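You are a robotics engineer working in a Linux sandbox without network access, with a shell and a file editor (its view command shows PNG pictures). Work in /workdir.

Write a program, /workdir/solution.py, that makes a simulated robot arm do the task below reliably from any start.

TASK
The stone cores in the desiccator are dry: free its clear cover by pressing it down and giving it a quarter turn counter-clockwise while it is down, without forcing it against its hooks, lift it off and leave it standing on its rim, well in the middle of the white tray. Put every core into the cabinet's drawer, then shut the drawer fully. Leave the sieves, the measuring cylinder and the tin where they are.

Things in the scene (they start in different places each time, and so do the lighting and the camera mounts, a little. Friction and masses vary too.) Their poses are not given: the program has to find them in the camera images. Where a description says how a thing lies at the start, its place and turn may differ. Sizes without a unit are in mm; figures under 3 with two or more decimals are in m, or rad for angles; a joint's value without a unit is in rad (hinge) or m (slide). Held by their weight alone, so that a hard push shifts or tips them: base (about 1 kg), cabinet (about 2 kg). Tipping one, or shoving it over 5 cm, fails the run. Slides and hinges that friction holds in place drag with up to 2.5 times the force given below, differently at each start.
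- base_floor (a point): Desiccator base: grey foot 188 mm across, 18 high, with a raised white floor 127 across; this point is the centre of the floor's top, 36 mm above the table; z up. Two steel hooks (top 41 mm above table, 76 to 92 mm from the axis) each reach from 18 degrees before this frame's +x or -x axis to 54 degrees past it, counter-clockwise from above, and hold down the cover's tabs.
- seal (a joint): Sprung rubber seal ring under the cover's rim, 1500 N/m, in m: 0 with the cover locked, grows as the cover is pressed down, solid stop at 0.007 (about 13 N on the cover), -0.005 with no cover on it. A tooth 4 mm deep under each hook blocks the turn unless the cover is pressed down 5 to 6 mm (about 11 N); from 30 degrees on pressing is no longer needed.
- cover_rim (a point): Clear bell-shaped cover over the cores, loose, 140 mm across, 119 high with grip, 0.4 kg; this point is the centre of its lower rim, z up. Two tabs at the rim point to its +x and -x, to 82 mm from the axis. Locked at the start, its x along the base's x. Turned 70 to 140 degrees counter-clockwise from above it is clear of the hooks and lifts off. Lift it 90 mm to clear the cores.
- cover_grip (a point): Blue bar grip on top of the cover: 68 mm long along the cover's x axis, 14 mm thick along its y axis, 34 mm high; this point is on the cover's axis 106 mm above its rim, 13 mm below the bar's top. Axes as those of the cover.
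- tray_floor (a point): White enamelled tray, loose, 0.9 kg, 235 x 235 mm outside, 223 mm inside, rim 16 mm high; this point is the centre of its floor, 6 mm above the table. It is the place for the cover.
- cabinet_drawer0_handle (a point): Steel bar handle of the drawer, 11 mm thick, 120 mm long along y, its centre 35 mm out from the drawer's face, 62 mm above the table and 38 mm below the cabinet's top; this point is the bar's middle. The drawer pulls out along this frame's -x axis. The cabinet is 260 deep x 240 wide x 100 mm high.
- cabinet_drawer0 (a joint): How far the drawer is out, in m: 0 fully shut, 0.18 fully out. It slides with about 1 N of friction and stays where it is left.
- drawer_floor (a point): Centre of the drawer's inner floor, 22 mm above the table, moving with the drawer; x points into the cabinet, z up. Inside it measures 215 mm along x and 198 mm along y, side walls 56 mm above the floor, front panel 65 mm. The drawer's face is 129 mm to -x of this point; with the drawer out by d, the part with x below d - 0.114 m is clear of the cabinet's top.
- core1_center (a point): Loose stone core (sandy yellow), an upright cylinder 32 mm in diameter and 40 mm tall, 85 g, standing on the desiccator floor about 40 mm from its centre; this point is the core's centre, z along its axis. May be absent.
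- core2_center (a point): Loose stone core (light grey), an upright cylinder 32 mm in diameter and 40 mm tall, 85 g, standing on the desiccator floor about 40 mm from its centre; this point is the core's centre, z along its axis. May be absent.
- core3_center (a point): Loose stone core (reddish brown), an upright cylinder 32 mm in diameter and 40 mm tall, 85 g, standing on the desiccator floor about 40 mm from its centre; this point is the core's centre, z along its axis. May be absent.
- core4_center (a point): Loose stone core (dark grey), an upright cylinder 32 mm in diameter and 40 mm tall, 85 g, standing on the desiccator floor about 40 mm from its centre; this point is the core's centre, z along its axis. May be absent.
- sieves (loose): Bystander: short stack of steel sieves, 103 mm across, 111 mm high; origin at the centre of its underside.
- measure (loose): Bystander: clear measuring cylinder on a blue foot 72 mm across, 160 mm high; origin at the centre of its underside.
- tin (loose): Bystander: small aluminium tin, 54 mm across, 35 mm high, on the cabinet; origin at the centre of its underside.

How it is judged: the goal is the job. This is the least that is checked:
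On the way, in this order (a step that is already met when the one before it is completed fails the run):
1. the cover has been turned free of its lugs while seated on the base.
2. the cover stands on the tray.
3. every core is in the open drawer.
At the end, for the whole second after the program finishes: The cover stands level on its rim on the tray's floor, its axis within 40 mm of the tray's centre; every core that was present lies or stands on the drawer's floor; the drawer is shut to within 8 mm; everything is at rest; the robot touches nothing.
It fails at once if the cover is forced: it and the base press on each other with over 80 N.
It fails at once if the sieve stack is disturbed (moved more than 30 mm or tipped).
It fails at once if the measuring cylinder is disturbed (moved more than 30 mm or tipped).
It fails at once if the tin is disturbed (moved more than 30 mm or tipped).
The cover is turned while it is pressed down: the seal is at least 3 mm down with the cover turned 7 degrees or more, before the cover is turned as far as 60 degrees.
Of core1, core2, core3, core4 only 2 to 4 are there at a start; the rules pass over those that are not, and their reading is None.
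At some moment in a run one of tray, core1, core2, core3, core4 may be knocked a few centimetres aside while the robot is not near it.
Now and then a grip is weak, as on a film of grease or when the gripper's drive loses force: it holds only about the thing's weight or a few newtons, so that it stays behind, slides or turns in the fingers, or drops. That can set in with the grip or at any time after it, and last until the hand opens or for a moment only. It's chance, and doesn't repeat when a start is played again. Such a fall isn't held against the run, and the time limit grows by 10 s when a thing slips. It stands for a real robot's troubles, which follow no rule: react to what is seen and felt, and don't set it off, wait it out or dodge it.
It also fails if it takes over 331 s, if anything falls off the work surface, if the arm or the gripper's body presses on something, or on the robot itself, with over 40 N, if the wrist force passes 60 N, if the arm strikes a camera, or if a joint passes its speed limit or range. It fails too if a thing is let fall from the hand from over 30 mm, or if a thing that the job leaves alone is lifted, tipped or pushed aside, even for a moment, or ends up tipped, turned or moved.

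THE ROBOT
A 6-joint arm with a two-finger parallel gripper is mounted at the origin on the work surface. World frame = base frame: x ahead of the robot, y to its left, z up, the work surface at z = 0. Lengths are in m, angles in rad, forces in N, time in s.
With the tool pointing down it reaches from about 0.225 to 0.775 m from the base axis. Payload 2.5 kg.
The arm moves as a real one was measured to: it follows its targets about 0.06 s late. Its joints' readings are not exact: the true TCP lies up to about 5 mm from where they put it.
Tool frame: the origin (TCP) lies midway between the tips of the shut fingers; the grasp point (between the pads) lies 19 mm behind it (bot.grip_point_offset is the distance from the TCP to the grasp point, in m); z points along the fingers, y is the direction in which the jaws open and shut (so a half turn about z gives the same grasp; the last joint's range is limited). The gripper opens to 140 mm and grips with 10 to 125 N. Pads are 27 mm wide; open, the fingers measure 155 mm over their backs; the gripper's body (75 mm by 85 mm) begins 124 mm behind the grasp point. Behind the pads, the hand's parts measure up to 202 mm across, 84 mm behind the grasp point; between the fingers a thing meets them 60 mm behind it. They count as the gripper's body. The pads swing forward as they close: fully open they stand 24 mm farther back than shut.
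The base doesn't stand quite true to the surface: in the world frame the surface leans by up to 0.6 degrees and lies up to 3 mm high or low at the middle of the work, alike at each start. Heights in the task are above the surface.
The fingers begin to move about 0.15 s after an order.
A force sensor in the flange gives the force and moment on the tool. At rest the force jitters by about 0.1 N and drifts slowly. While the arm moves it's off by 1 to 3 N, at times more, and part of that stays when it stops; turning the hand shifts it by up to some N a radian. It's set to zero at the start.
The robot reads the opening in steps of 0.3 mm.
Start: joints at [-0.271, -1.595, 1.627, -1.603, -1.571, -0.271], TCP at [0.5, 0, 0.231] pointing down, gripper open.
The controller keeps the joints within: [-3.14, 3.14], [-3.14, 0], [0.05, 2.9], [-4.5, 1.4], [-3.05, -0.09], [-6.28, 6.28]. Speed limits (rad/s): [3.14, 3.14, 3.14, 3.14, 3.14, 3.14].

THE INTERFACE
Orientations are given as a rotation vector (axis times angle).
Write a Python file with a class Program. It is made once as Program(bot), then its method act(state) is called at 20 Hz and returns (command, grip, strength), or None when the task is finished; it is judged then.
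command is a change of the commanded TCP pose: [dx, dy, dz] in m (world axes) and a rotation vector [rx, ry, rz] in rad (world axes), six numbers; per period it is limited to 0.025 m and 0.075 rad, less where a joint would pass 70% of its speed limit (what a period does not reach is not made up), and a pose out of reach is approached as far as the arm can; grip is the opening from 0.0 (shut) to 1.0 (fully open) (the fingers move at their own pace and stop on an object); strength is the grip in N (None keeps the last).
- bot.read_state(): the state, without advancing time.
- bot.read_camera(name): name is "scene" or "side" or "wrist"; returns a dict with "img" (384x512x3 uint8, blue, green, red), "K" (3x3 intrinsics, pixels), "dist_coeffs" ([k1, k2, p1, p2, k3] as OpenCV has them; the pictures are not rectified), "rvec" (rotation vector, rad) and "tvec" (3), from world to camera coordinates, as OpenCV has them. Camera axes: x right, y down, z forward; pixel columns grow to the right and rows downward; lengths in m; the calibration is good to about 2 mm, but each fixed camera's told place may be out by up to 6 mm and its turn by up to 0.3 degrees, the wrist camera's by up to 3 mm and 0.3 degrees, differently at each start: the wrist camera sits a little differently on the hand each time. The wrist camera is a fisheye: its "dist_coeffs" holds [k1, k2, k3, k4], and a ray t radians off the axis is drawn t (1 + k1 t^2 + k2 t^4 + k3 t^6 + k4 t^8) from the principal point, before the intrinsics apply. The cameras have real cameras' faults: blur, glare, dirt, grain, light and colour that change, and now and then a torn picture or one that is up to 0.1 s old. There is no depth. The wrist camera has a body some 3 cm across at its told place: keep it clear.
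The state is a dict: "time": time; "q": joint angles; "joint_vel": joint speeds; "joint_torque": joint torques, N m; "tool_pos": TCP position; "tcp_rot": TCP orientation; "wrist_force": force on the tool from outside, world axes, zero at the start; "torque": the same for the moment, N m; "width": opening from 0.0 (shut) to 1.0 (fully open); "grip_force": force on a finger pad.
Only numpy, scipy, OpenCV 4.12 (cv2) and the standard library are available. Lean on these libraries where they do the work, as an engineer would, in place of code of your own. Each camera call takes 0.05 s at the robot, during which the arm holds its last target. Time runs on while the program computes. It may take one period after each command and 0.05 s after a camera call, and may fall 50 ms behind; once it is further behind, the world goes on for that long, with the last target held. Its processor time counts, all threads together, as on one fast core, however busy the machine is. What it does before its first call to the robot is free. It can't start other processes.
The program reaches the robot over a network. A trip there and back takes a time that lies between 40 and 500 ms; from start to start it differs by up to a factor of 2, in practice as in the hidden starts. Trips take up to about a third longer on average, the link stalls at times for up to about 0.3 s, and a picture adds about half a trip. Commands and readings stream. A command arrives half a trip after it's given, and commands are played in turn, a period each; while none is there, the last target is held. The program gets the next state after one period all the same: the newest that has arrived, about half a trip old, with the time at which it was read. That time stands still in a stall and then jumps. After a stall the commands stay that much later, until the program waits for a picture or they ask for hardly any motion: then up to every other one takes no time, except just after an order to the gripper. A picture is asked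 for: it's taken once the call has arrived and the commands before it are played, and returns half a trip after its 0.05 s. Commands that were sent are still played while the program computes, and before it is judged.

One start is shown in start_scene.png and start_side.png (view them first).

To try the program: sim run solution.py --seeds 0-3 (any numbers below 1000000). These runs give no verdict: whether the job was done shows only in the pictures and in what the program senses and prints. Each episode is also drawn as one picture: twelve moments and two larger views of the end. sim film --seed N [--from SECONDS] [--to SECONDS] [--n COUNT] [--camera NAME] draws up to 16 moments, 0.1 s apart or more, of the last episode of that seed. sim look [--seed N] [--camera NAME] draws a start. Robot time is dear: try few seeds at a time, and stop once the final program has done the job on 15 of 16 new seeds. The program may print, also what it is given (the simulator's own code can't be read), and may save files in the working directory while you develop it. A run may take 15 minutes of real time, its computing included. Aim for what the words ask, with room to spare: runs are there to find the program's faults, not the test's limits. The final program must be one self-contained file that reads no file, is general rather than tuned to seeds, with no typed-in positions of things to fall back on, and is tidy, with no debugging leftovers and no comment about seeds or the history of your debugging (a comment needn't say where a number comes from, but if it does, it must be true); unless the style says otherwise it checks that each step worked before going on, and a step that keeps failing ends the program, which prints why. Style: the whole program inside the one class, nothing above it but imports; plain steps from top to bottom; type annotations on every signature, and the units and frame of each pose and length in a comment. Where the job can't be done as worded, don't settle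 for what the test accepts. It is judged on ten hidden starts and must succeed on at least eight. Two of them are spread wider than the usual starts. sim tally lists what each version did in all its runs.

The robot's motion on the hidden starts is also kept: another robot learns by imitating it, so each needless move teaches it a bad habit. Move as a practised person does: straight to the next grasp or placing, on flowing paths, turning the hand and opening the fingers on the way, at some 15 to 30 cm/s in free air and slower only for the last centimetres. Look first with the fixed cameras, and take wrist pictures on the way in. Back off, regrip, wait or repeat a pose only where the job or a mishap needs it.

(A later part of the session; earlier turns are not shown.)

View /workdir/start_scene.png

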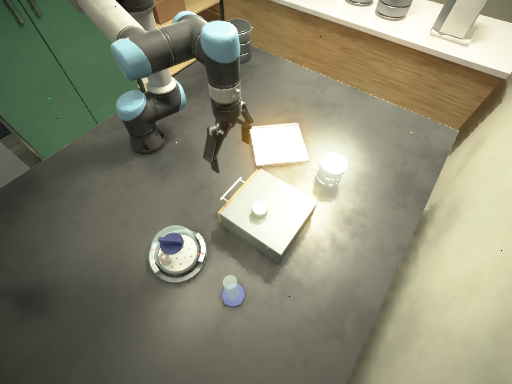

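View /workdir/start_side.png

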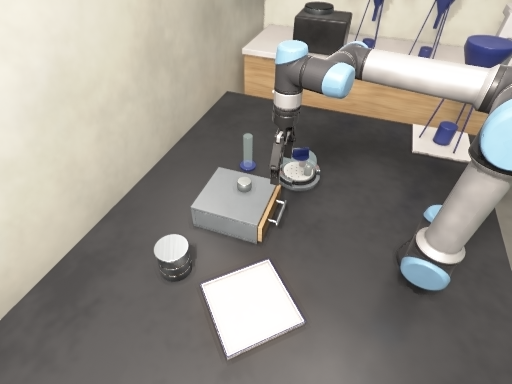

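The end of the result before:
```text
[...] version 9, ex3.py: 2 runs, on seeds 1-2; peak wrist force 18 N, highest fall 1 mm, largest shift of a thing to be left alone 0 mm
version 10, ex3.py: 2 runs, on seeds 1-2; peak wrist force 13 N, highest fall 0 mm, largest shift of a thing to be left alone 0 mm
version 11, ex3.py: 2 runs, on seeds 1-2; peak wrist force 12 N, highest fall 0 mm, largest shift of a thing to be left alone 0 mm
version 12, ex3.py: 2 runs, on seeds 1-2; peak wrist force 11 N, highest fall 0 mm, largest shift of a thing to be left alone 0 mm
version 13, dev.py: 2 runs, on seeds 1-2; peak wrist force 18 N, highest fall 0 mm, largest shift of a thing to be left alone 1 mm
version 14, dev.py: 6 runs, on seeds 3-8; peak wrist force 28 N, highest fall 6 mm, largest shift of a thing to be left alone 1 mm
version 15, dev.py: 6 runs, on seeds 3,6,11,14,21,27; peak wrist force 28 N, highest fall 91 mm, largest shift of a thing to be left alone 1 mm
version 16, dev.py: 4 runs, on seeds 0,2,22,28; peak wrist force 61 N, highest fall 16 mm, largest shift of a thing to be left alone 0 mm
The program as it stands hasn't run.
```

View /workdir/start_scene.png

```bash
cd /workdir && ls data | head -80; for s in 11 14 21; do python3 - <<P
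import pickle
d=pickle.load(open('sc/r$s.pkl','rb')); print(d['ev'])
P
done; cp sc/r11.pkl data/r11.pkl; python3 rep.py 11 t 4 10.5
```

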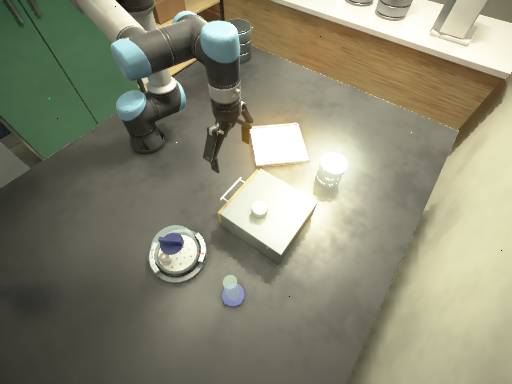

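```text
r1.pkl
r11.pkl
r14.pkl
r4.pkl
r5.pkl
r7.pkl
r8.pkl
start_0.pkl
start_1.pkl
start_10.pkl
start_11.pkl
start_12.pkl
start_13.pkl
start_14.pkl
start_15.pkl
start_16.pkl
start_17.pkl
start_18.pkl
start_19.pkl
start_2.pkl
start_20.pkl
start_21.pkl
start_22.pkl
start_23.pkl
start_24.pkl
start_25.pkl
start_26.pkl
start_27.pkl
start_28.pkl
start_29.pkl
start_3.pkl
start_4.pkl
start_5.pkl
start_6.pkl
start_7.pkl
start_8.pkl
start_9.pkl
[(0.9333, 'out 2.0'), (2.9417, 'turn 2'), (6.8667, 'turn 19'), (8.8833, 'turn 17'), (12.6083, 'turn 64'), (13.95, 'turn 96'), (28.375, 'cores 1')]
[(0.6833, 'out None'), (2.7583, 'turn -2'), (6.325, 'turn 25'), (9.6083, 'turn 22'), (13.0333, 'turn 72'), (14.15, 'turn 94'), (21.7833, 'out None'), (22.575, 'out None'), (23.3417, 'out None'), (24.125, 'out None'), (24.9, 'out None')]
[(0.7167, 'out 6.0'), (2.4583, 'turn -2'), (5.9083, 'turn 100'), (19.075, 'cores 4')]
EV 0.9 out 2.0 | 2.9 turn 2 | 6.9 turn 19 | 8.9 turn 17 | 12.6 turn 64 | 13.9 turn 96 | 28.4 cores 1
touch [(405.0, 295.5, 0.7), (440.0, -417.0, -1.8)]
scores survey:0.42 survey:0.76 survey:0.58 survey:0.50 survey:0.53 survey:0.75 see_handle:0.83 grip_cover:0.68 grip_cover:0.58 see_turn:0.55 disc_ahead:0.57 see_turn:0.38 grip_cover:0.76 grip_cover:0.57 see_turn:0.57 disc_ahead:0.53 see_turn:0.50 disc_ahead:0.57 see_turn:0.45 see_tray:0.49 disc_ahead:0.58 carry_cover:0.54 see_tray:0.55 look_at_cores:0.80
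 0.00  32 cover_to_tray/grip_cover/move                              [405. 303. 179.]   33 Fz -1.1..2.0 lat 0.8 w 55.9
 2.52   2 cover_to_tray/grip_cover/look/hold                         [405. 303. 179.]   33 Fz 0.3..1.5 lat 0.8 w 55.9
 2.63  21 cover_to_tray/grip_cover/unlock/move                       [404.5 299.  118. ]   13 Fz -0.8..2.3 lat 0.7 w 55.9
 4.00  19 cover_to_tray/grip_cover/unlock/press                      [404.5 299.  106.5]   13 Fz -0.3..8.8 lat 3.4 w 55.9
 4.95  29 cover_to_tray/grip_cover/unlock                            [404.6 299.  112.9]   85 Fz -15.4..11.3 lat 13.7 w 12.1
 6.41   2 cover_to_tray/grip_cover/unlock/look/hold                  [404.6 299.  112.9]   85 Fz -13.8..-13.6 lat 0.3 w 12.1
 6.50   6 cover_to_tray/grip_cover/unlock/hold                       [404.6 299.  112.9]   85 Fz -14.2..-13.9 lat 0.2 w 12.1
 7.17  26 cover_to_tray/grip_cover/move                              [404.5 299.  179. ]  130 Fz -14.1..2.5 lat 0.2 w 55.9
 8.46   2 cover_to_tray/grip_cover/look/hold                         [404.5 299.  179. ]  130 Fz -0.8..0.0 lat 0.1 w 55.9
 8.57  16 cover_to_tray/grip_cover/unlock/move                       [405.  295.5 118. ]  127 Fz -1.5..1.9 lat 0.1 w 55.9
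 9.68  26 cover_to_tray/grip_cover/unlock/press                      [405.  295.5 106.8]  127 Fz -0.4..20.3 lat 9.3 w 55.9
10.98  24 cover_to_tray/grip_cover/unlock                            [405.1 295.5 113.1]  182 Fz 4.7..12.1 lat 11.5 w 12.1
12.18   2 cover_to_tray/grip_cover/unlock/look/hold                  [405.1 295.5 113.1]  182 Fz 5.2..5.5 lat 0.5 w 12.1
12.28  18 cover_to_tray/grip_cover/unlock/move                       [405.1 295.5 113.1]  214 Fz 4.8..6.5 lat 0.8 w 12.1
13.51   2 cover_to_tray/grip_cover/unlock/look/hold                  [405.1 295.5 113.1]  214 Fz 5.6..5.8 lat 0.8 w 12.1
13.61  71 cover_to_tray/carry_cover/move                             [ 440. -414.  151.]   92 Fz -5.4..5.3 lat 2.1 w 12.1
17.50   2 cover_to_tray/carry_cover/look/hold                        [ 440. -414.  151.]   92 Fz -4.4..-3.4 lat 0.7 w 12.1
17.60  15 cover_to_tray/carry_cover/move                             [ 440.  -417.   104.7]   92 Fz -4.2..-1.8 lat 0.3 w 12.1
18.68  42 cover_to_tray/carry_cover/feel                             [ 440.  -417.    89.2]   92 Fz -4.1..1.2 lat 1.6 w 12.1
20.77   2 cover_to_tray/carry_cover/hold                             [ 440.  -417.    89.2]   92 Fz 7.6..11.3 lat 6.2 w 12.1
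20.88   2 cover_to_tray/carry_cover/look/hold                        [ 440.  -417.    89.2]   92 Fz 15.2..19.4 lat 9.6 w 12.1
20.98  46 open_drawer/move                                           [ 530.5 -134.5   49. ]   92 Fz -1.9..4.6 lat 1.5 w 35.9
23.59   4 open_drawer/close/hold                                     [ 530.5 -134.5   49. ]   92 Fz -1.0..0.5 lat 0.1 w 35.9
23.80   6 open_drawer/close                                          [ 530.5 -134.5   49. ]   92 Fz -2.4..0.4 lat 11.4 w 11.8
24.08  27 open_drawer/move                                           [ 377.6 -138.7   49. ]   92 Fz -6.5..1.9 lat 4.0 w 9.9
25.45   5 open_drawer/hold                                           [ 377.6 -138.7   49. ]   92 Fz -6.6..-5.0 lat 2.1 w 9.9
25.69  45 look_at_cores/move                                         [366.  296.4 130. ]    2 Fz -4.7..4.3 lat 2.1 w 54.0
27.95   2 look_at_cores/look/hold                                    [366.  296.4 130. ]    2 Fz -0.0..-0.0 lat 0.8 w 54.0
28.05  20 move                                                       [443.  284.5  48.7]    2 Fz -0.2..1.9 lat 0.7 w 54.0
29.37   4 close/hold                                                 [443.  284.5  48.7]    2 Fz -1.8..0.6 lat 0.1 w 54.0
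29.57   6 close                                                      [443.  284.5  48.7]    2 Fz 0.6..3.1 lat 1.2 w 31.8
29.88  76 move                                                       [ 503.  -135.2  130. ]    2 Fz -2.2..3.0 lat 0.9 w 54.0
33.66   2 look/hold                                                  [ 503.  -135.2  130. ]    2 Fz -0.5..0.2 lat 0.9 w 54.0
33.77  49 move                                                       [204.  293.5 270. ]    0 Fz -2.2..2.8 lat 1.9 w 54.0
37.13   2 look/hold                                                  [204.  293.5 270. ]    0 Fz -0.2..0.8 lat 0.7 w 54.0
37.23  21 move                                                       [304.  323.5 130. ]    0 Fz -1.1..2.0 lat 0.6 w 54.0
39.21   2 look/hold                                                  [304.  323.5 130. ]    0 Fz -0.4..-0.1 lat 0.6 w 54.0
39.31   1                                                            [304.  323.5 130. ]    0 Fz 0.4..0.4 lat 0.6 w 54.0
rip_cover/unlock/press 4.00 [404.5 299.  118. ] 13 [404.4 298.9 124.2] [ 1.5 -0.   0.4] [ 0.1 -0.3  0.1] 55.9 0.0
rip_cover/unlock/press 4.06 [404.5 299.  117. ] 13 [404.3 298.9 120.8] [ 0.  -0.7 -0.3] [ 0.2 -0.1 -0.2] 55.9 0.0
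rip_cover/unlock/press 4.11 [404.5 299.  116. ] 13 [404.4 299.  119.1] [ 0.1 -0.7  0.7] [ 0.3 -0.3 -0. ] 55.9 0.0
rip_cover/unlock/press 4.16 [404.5 299.  115. ] 13 [404.4 299.  118.2] [ 0.6 -0.8  0.2] [ 0.5 -0.5 -0.1] 55.9 0.0
rip_cover/unlock/press 4.20 [404.5 299.  114. ] 13 [404.4 299.  118. ] [ 0.4 -0.2  0.4] [ 0.3 -0.3 -0. ] 55.9 0.0
rip_cover/unlock/press 4.26 [404.5 299.  113. ] 13 [404.4 299.  117.9] [ 0.5 -0.3  1. ] [ 0.1 -0.2 -0. ] 55.9 0.0
rip_cover/unlock/press 4.31 [404.5 299.  112.9] 13 [404.5 299.  117.9] [ 0.5 -0.7  1.3] [ 0.1 -0.2 -0.2] 55.9 0.0
rip_cover/unlock/press 4.36 [404.5 299.  112.3] 13 [404.6 299.  117.3] [ 1.5 -0.6  0.5] [ 0.1 -0.3 -0.2] 55.9 0.0
rip_cover/unlock/press 4.41 [404.5 299.  111.3] 13 [404.5 299.  116.3] [ 0.8 -0.8  1. ] [ 0.2 -0.1 -0.1] 55.9 0.0
rip_cover/unlock/press 4.46 [404.5 299.  110.3] 13 [404.5 299.  115.3] [ 0.4 -0.2  1.1] [ 0.1 -0.2 -0.1] 55.9 0.0
rip_cover/unlock/press 4.51 [404.5 299.  109.3] 13 [404.5 299.  114.3] [0.4 0.2 1. ] [ 0.1 -0.1 -0.1] 55.9 0.0
rip_cover/unlock/press 4.55 [404.5 299.  108.5] 13 [404.5 299.  113.5] [ 1.  -0.1  0.4] [ 0.  -0.2 -0.1] 55.9 0.0
rip_cover/unlock/press 4.60 [404.5 299.  107.9] 13 [404.4 299.  112.9] [0.6 0.  0.7] [ 0.2 -0.2 -0.2] 55.9 0.0
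rip_cover/unlock/press 4.65 [404.5 299.  107.5] 13 [404.5 299.  112.5] [ 1.  -0.4  0.8] [ 0.1 -0.1 -0.1] 55.9 0.0
rip_cover/unlock/press 4.71 [404.5 299.  106.8] 13 [404.5 299.  111.6] [ 0.4 -1.   4.6] [-1.4  0.9 -0.2] 55.9 2.5
rip_cover/unlock/press 4.76 [404.5 299.  106.6] 13 [404.6 299.  110.8] [-0.5 -0.5  5.4] [-2.5  4.3 -0.1] 55.9 2.5
rip_cover/unlock/press 4.81 [404.5 299.  106.5] 13 [404.6 299.  109.9] [-0.9 -0.3  6.8] [-2.9  5.3 -0. ] 55.9 3.1
rip_cover/unlock/press 4.86 [404.5 299.  106.6] 13 [404.7 299.  109.1] [-1.3 -0.9  8.5] [-3.4  6.  -0.1] 55.9 3.7
rip_cover/unlock/press 4.91 [404.5 299.  106.5] 13 [404.7 299.1 108.5] [-1.7 -0.6  8.8] [-3.9  7.  -0. ] 55.9 4.1
tray/grip_cover/unlock 4.95 [404.5 299.  106.5] 13 [404.7 299.1 108.2] [-1.8 -1.5  9.1] [-4.4  8.1 -0.1] 55.9 4.4
tray/grip_cover/unlock 5.01 [404.5 299.  106.5] 13 [404.7 299.1 107.6] [-2.6 -1.6 10.1] [-4.7  8.9  0. ] 55.9 4.8
tray/grip_cover/unlock 5.05 [404.5 299.  107.2] 16 [404.7 299.1 107.3] [-2.2 -1.5 10.3] [-4.9  8.9 -0.1] 55.9 5.0
tray/grip_cover/unlock 5.11 [404.5 299.  107.8] 20 [404.7 299.1 107.1] [-2.9 -1.7 11. ] [-5.1  9.5  0.1] 55.9 5.1
tray/grip_cover/unlock 5.15 [404.5 299.  108.5] 24 [404.7 299.1 107.2] [-2.8 -1.4 11. ] [-5.2  9.8  0.1] 55.9 5.1
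tray/grip_cover/unlock 5.19 [404.5 299.  108.5] 27 [404.7 299.1 107.2] [-2.7 -1.7 11.1] [-5.3 10.2 -0.1] 55.9 5.1
tray/grip_cover/unlock 5.26 [404.5 299.  108.5] 31 [404.7 299.1 107.1] [-2.8 -1.9 10.9] [-5.3  9.9 -0.1] 55.9 5.1
tray/grip_cover/unlock 5.31 [404.5 299.  110. ] 35 [404.7 299.1 107.2] [-3.4 -1.6 10.6] [-5.5  9.1 -3.7] 55.9 5.2
tray/grip_cover/unlock 5.35 [404.5 299.  111.4] 39 [404.8 299.7 107.6] [-2.7  9.9  9.9] [31.5  6.6 -2.8] 50.1 8.3
tray/grip_cover/unlock 5.41 [404.5 299.  112.9] 42 [405.3 299.4 108.6] [ 1.1 -1.2 11.3] [-0.7 -3.7 -6.8] 37.0 28.7
tray/grip_cover/unlock 5.45 [404.5 299.  112.9] 46 [405.3 299.3 109.1] [ 3.  -0.7 11. ] [-0.1 -5.6 -7.4] 27.1 40.7
tray/grip_cover/unlock 5.51 [404.5 299.  112.9] 50 [405.3 299.3 109.5] [ 1.3  1.2 10.3] [ 0.9 -1.3 -5.1] 16.7 52.4
tray/grip_cover/unlock 5.56 [404.5 299.  112.9] 53 [405.2 299.2 109.6] [ 1.7 -0.5  9.9] [-1.  -3.1 -2.3] 12.6 59.6
tray/grip_cover/unlock 5.61 [404.5 299.  112.9] 57 [405.2 299.2 110.4] [ 0.6 -0.2  6.4] [-0.2 -1.6 -6.6] 12.1 65.5
tray/grip_cover/unlock 5.66 [404.5 299.  112.9] 61 [404.3 298.9 110.9] [  1.4  -0.4 -15.4] [-2. -3. -0.] 12.1 58.1
tray/grip_cover/unlock 5.71 [404.5 299.  112.9] 65 [403.7 298.6 111.5] [ -0.4  -1.7 -14.5] [-1.5  2.2  0.3] 12.1 57.9
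tray/grip_cover/unlock 5.76 [404.5 299.  112.9] 68 [403.6 298.7 111.8] [  1.5  -2.  -14.2] [ 0.5 -0.2 -0.3] 12.1 58.0
tray/grip_cover/unlock 5.81 [404.5 299.  112.9] 72 [403.7 298.7 111.8] [  2.2  -1.1 -14.7] [ 1.7 -1.8 -0.3] 12.1 58.0
tray/grip_cover/unlock 5.86 [404.5 299.  112.9] 76 [403.6 298.7 111.7] [  2.1  -1.2 -13.1] [-0.  -0.2 -0.2] 12.1 57.9
tray/grip_cover/unlock 5.91 [404.6 299.  112.9] 80 [403.6 298.6 111.7] [  2.9   1.9 -14.2] [ 0.7 -0.6 -0.1] 12.1 57.9
tray/grip_cover/unlock 5.95 [404.6 299.  112.9] 83 [403.6 298.6 111.7] [  2.9  -0.1 -14.6] [ 1.  -0.8 -0.2] 12.1 57.9
tray/grip_cover/unlock 6.01 [404.6 299.  112.9] 85 [403.6 298.6 111.7] [  2.2   0.7 -15.1] [ 0.4 -0.7 -0. ] 12.1 57.9
tray/grip_cover/unlock 6.05 [404.6 299.  112.9] 85 [403.6 298.6 111.7] [  1.7  -0.2 -14.7] [ 0.6 -0.5 -0.1] 12.1 57.9
tray/grip_cover/unlock 6.11 [404.6 299.  112.9] 85 [403.6 298.6 111.7] [  0.8   0.8 -13.5] [ 0.2 -0.7 -0.2] 12.1 58.0
tray/grip_cover/unlock 6.15 [404.6 299.  112.9] 85 [403.6 298.6 111.7] [  2.6   1.  -12.6] [ 0.3 -0.7 -0.3] 12.1 58.0
tray/grip_cover/unlock 6.21 [404.6 299.  112.9] 85 [403.6 298.6 111.7] [  2.2   1.5 -13.1] [ 0.1 -0.7 -0.3] 12.1 58.0
tray/grip_cover/unlock 6.26 [404.6 299.  112.9] 85 [403.6 298.6 111.7] [  2.5   0.9 -14.3] [-0.  -0.9  0.7] 12.1 57.9
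tray/grip_cover/unlock 6.31 [404.6 299.  112.9] 85 [403.7 298.6 111.7] [  1.5   1.1 -14.2] [ 0.5 -0.9  0.4] 12.1 57.9
tray/grip_cover/unlock 6.35 [404.6 299.  112.9] 85 [403.7 298.6 111.7] [  2.    0.3 -14.3] [ 0.1 -0.6 -0.2] 12.1 58.0
cover/unlock/look/hold 6.41 [404.6 299.  112.9] 85 [403.6 298.6 111.7] [  2.2   0.8 -13.6] [ 0.  -0.6 -0.4] 12.1 58.0
cover/unlock/look/hold 6.46 [404.6 299.  112.9] 85 [403.7 298.6 111.7] [  2.3   0.8 -13.8] [ 0.1 -0.6 -0.4] 12.1 58.0
grip_cover/unlock/hold 6.50 [404.6 299.  112.9] 85 [403.7 298.6 111.7] [  2.2   1.  -13.9] [-0.  -0.6 -0.5] 12.1 58.0
grip_cover/unlock/hold 6.92 [404.6 299.  112.9] 85 [403.7 298.6 111.7] [  2.5   1.1 -13.9] [ 0.1 -0.5 -0.5] 12.1 58.0
grip_cover/unlock/hold 6.97 [404.6 299.  112.9] 85 [403.7 298.6 111.7] [  2.5   0.8 -13.9] [ 0.1 -0.5 -0.4] 12.1 58.0
grip_cover/unlock/hold 7.01 [404.6 299.  112.9] 85 [403.7 298.6 111.7] [  2.3   0.8 -14.1] [-0.  -0.5 -0.4] 12.1 58.0
grip_cover/unlock/hold 7.07 [404.6 299.  112.9] 85 [403.7 298.6 111.7] [  2.2   1.  -14.2] [-0.1 -0.5 -0.3] 12.1 58.0
grip_cover/unlock/hold 7.12 [404.6 299.  112.9] 85 [403.7 298.6 111.7] [  2.8   1.  -13.9] [ 0.  -0.6 -0.4] 12.1 58.0
o_tray/grip_cover/move 7.17 [404.6 299.  113.1] 85 [403.7 298.6 111.7] [  2.4   0.9 -14.1] [ 0.1 -0.4 -0.5] 12.1 58.0
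o_tray/grip_cover/move 7.22 [404.6 299.  114.3] 85 [403.8 298.7 111.8] [2.5 0.8 0.3] [-0.2 -0.2 -0.2] 17.8 0.0
o_tray/grip_cover/move 7.26 [404.6 299.  117.3] 85 [404.4 298.9 112.5] [3.  1.4 0.8] [ 0.2 -0.2 -0.3] 28.2 0.0
o_tray/grip_cover/move 7.32 [404.6 299.  122.7] 85 [404.6 299.  112.8] [2.3 1.  0.7] [-0.1 -0.1 -0.5] 42.7 0.0
o_tray/grip_cover/move 7.37 [404.6 299.  130.7] 85 [404.6 299.  112.9] [2.7 1.2 0.4] [ 0.1  0.  -0.3] 54.3 0.0
o_tray/grip_cover/move 7.42 [404.6 299.  140.8] 85 [404.6 299.  112.9] [2.5 0.8 0.4] [ 0.2 -0.1 -0.3] 55.9 0.0
o_tray/grip_cover/move 7.47 [404.6 299.  151.6] 86 [404.5 299.  113.4] [2.4 0.7 0.1] [ 0.2 -0.1 -0.3] 55.9 0.0
o_tray/grip_cover/move 7.52 [404.6 299.  161.7] 88 [404.4 298.9 115. ] [ 1.6  0.9 -0.9] [ 0.  -0.1 -0.1] 55.9 0.0
o_tray/grip_cover/move 7.57 [404.6 299.  169.7] 90 [404.3 298.9 118.5] [ 1.6  0.8 -1. ] [-0.1 -0.  -0.2] 55.9 0.0
o_tray/grip_cover/move 7.62 [404.6 299.  175.1] 93 [404.3 298.9 124.3] [ 1.7  1.6 -1.2] [ 0.1 -0.  -0.2] 55.9 0.0
o_tray/grip_cover/move 7.67 [404.6 299.  178.2] 96 [404.3 298.9 132.7] [ 2.3  2.7 -1.1] [-0.   0.1 -0.3] 55.9 0.0
o_tray/grip_cover/move 7.72 [404.6 299.  179.6] 99 [404.4 298.9 142.8] [2.  2.3 0.1] [-0.   0.  -0.3] 55.9 0.0
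o_tray/grip_cover/move 7.77 [404.6 299.  180. ] 103 [404.6 299.  153.5] [ 2.4 -0.6  1.4] [-0.1  0.1 -0.4] 55.9 0.0
o_tray/grip_cover/move 7.82 [404.5 299.  180. ] 106 [404.8 299.1 163.2] [2.3 1.5 2.5] [-0.   0.  -0.4] 55.9 0.0
o_tray/grip_cover/move 7.85 [404.5 299.  180. ] 109 [404.8 299.1 168.5] [2.3 1.4 2.4] [-0.1 -0.  -0.4] 55.9 0.0
o_tray/grip_cover/move 7.92 [404.5 299.  180. ] 113 [404.9 299.1 175.8] [ 1.3  1.2 -0.4] [-0.1  0.2 -0.2] 55.9 0.0
o_tray/grip_cover/move 7.97 [404.5 299.  180. ] 116 [404.8 299.1 178.6] [2.3 3.  1.2] [-0.  -0.  -0.3] 55.9 0.0
o_tray/grip_cover/move 8.02 [404.5 299.  179.9] 119 [404.7 299.1 179.8] [1.5 2.1 0.5] [ 0.   0.1 -0.3] 55.9 0.0
o_tray/grip_cover/move 8.07 [404.5 299.  179.7] 122 [404.7 299.  180.1] [1.6 0.8 0.5] [-0.1 -0.1 -0.3] 55.9 0.0
o_tray/grip_cover/move 8.11 [404.5 299.  179.6] 125 [404.6 299.  180.1] [3.1 1.7 0.6] [-0.   0.1 -0.5] 55.9 0.0
o_tray/grip_cover/move 8.17 [404.5 299.  179.4] 127 [404.6 299.  180. ] [3.3 1.6 0.2] [-0.   0.1 -0.3] 55.9 0.0
o_tray/grip_cover/move 8.22 [404.5 299.  179.2] 128 [404.5 299.  180. ] [2.  1.4 1.3] [ 0.2 -0.  -0.3] 55.9 0.0
o_tray/grip_cover/move 8.26 [404.5 299.  179.1] 129 [404.5 299.  179.9] [2.3 1.3 0.6] [ 0.   0.  -0.3] 55.9 0.0
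o_tray/grip_cover/move 8.32 [404.5 299.  179. ] 129 [404.5 299.  179.8] [2.3 1.4 0.5] [ 0.   0.  -0.3] 55.9 0.0
o_tray/grip_cover/move 8.36 [404.5 299.  179. ] 129 [404.5 299.  179.7] [ 1.5  0.9 -0.2] [ 0.  -0.1 -0.2] 55.9 0.0
o_tray/grip_cover/move 8.42 [404.5 299.  179. ] 130 [404.5 299.  179.5] [1.8 1.9 0.4] [-0.1  0.1 -0.4] 55.9 0.0
y/grip_cover/look/hold 8.46 [404.5 299.  179. ] 130 [404.5 299.  179.3] [1.8 2.6 0. ] [-0.1 -0.1 -0.3] 55.9 0.0
y/grip_cover/look/hold 8.50 [404.5 299.  179. ] 130 [404.5 299.  179.2] [ 2.8  2.4 -0.8] [-0.1 -0.  -0.4] 55.9 0.0
grip_cover/unlock/move 8.57 [404.5 299.  178.7] 129 [404.5 299.  179.1] [ 1.7  2.3 -0.2] [-0.1 -0.  -0.3] 55.9 0.0
grip_cover/unlock/move 8.93 [404.5 298.8 177.6] 129 [404.5 299.  179. ] [ 1.6  2.5 -0.2] [-0.1 -0.  -0.4] 55.9 0.0
grip_cover/unlock/move 8.97 [404.6 298.5 174.8] 129 [404.5 299.  179. ] [1.4 2.8 0. ] [-0.1 -0.1 -0.3] 55.9 0.0
grip_cover/unlock/move 9.03 [404.7 297.9 170.2] 129 [404.5 299.  179. ] [ 1.6  2.8 -0.1] [-0.1 -0.  -0.4] 55.9 0.0
grip_cover/unlock/move 9.07 [404.8 297.2 163.8] 128 [404.5 299.  179. ] [ 1.2  2.8 -0.1] [-0.  -0.1 -0.2] 55.9 0.0
grip_cover/unlock/move 9.13 [404.8 296.6 156.4] 128 [404.5 299.  178.9] [1.5 2.4 0.1] [ 0.1 -0.1 -0.3] 55.9 0.0
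grip_cover/unlock/move 9.18 [404.9 296.  148.7] 127 [404.6 298.9 178.3] [1.9 2.1 1.1] [ 0.1  0.1 -0.2] 55.9 0.0
grip_cover/unlock/move 9.22 [405.  295.7 141.4] 127 [404.6 298.7 176.9] [2.1 2.  1.9] [ 0.2 -0.  -0.4] 55.9 0.0
grip_cover/unlock/move 9.28 [405.  295.5 135. ] 127 [404.8 298.4 173.8] [1.9 2.3 1.6] [ 0.1 -0.  -0.4] 55.9 0.0
grip_cover/unlock/move 9.33 [405.  295.5 129.6] 127 [404.9 297.8 167.9] [2.3 3.7 1.1] [ 0.1  0.1 -0.4] 55.9 0.0
grip_cover/unlock/move 9.37 [405.  295.5 125.2] 127 [405.  297.3 163.5] [1.1 2.7 0.4] [ 0.1  0.  -0.3] 55.9 0.0
grip_cover/unlock/move 9.43 [405.  295.5 121.8] 127 [405.  296.4 153.6] [1.8 3.5 0.3] [-0.2 -0.  -0.4] 55.9 0.0
grip_cover/unlock/move 9.47 [405.  295.5 119.7] 127 [405.  296.  147.2] [ 2.3  2.5 -1.5] [ 0.  -0.1 -0.3] 55.9 0.0
grip_cover/unlock/move 9.53 [405.  295.5 118.5] 127 [404.9 295.7 140.1] [ 2.4  2.2 -1.4] [-0.1 -0.  -0.5] 55.9 0.0
grip_cover/unlock/move 9.58 [405.  295.5 118.1] 127 [404.9 295.5 132.9] [2.  1.8 0.1] [-0.  -0.1 -0.3] 55.9 0.0
grip_cover/unlock/move 9.63 [405.  295.5 118. ] 127 [404.9 295.4 127.9] [ 2.1  3.  -0. ] [ 0.1  0.  -0.3] 55.9 0.0
rip_cover/unlock/press 9.68 [405.  295.5 118. ] 127 [404.9 295.4 123.9] [ 2.8  2.1 -0.4] [ 0.1 -0.1 -0.4] 55.9 0.0
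rip_cover/unlock/press 9.73 [405.  295.5 117. ] 127 [404.8 295.4 120.9] [1.6 3.5 0.7] [ 0.1  0.1 -0.4] 55.9 0.0
rip_cover/unlock/press 9.78 [405.  295.5 116. ] 127 [404.9 295.5 119.2] [2.  2.8 0.7] [ 0.1  0.  -0.3] 55.9 0.0
rip_cover/unlock/press 9.83 [405.  295.5 115. ] 127 [404.9 295.4 118.3] [1.8 2.3 0.8] [ 0.   0.  -0.3] 55.9 0.0
rip_cover/unlock/press 9.88 [405.  295.5 114. ] 127 [404.9 295.5 118. ] [1.  2.6 1.2] [-0.   0.  -0.2] 55.9 0.0
rip_cover/unlock/press 9.93 [405.  295.5 113. ] 127 [404.9 295.5 117.9] [0.8 2.8 1.2] [ 0.1  0.1 -0.2] 55.9 0.0
rip_cover/unlock/press 9.98 [405.  295.5 112.7] 127 [405.  295.5 117.7] [1.2 2.8 1.7] [-0.   0.  -0.2] 55.9 0.0
rip_cover/unlock/press 10.03 [405.  295.5 111.8] 127 [405.  295.5 116.8] [1.1 3.3 1.3] [-0.   0.1 -0.3] 55.9 0.0
rip_cover/unlock/press 10.07 [405.  295.5 111. ] 127 [405.  295.5 116. ] [1.4 2.9 1.3] [ 0.   0.  -0.3] 55.9 0.0
rip_cover/unlock/press 10.13 [405.  295.5 110. ] 127 [405.  295.5 114.8] [2.7 3.  1.3] [-0.   0.1 -0.4] 55.9 0.0
rip_cover/unlock/press 10.18 [405.  295.5 109. ] 127 [405.  295.5 114. ] [2.3 2.2 2. ] [ 0.  -0.  -0.3] 55.9 0.0
rip_cover/unlock/press 10.23 [405.  295.5 108. ] 127 [404.9 295.5 113. ] [3.1 1.7 1.2] [ 0.2  0.1 -0.3] 55.9 0.0
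rip_cover/unlock/press 10.28 [405.  295.5 107.4] 127 [405.  295.5 112.4] [2.9 2.3 1.9] [ 0.1  0.2 -0.5] 55.9 0.0
rip_cover/unlock/press 10.33 [405.  295.5 106.6] 127 [405.  295.5 111.6] [2.7 3.  0.6] [-0.1  0.1 -0.3] 55.9 0.0
rip_cover/unlock/press 10.38 [405.  295.5 105.8] 127 [405.  295.5 110.8] [2.1 3.1 0.6] [ 0.1 -0.  -0.5] 55.9 0.0
rip_cover/unlock/press 10.43 [405.  295.5 104.9] 127 [405.  295.5 109.9] [2.1 3.3 0.6] [ 0.   0.1 -0.5] 55.9 0.0
rip_cover/unlock/press 10.47 [405.  295.5 104.1] 127 [405.  295.5 109.1] [2.3 3.3 0.4] [ 0.1  0.  -0.3] 55.9 0.0
```

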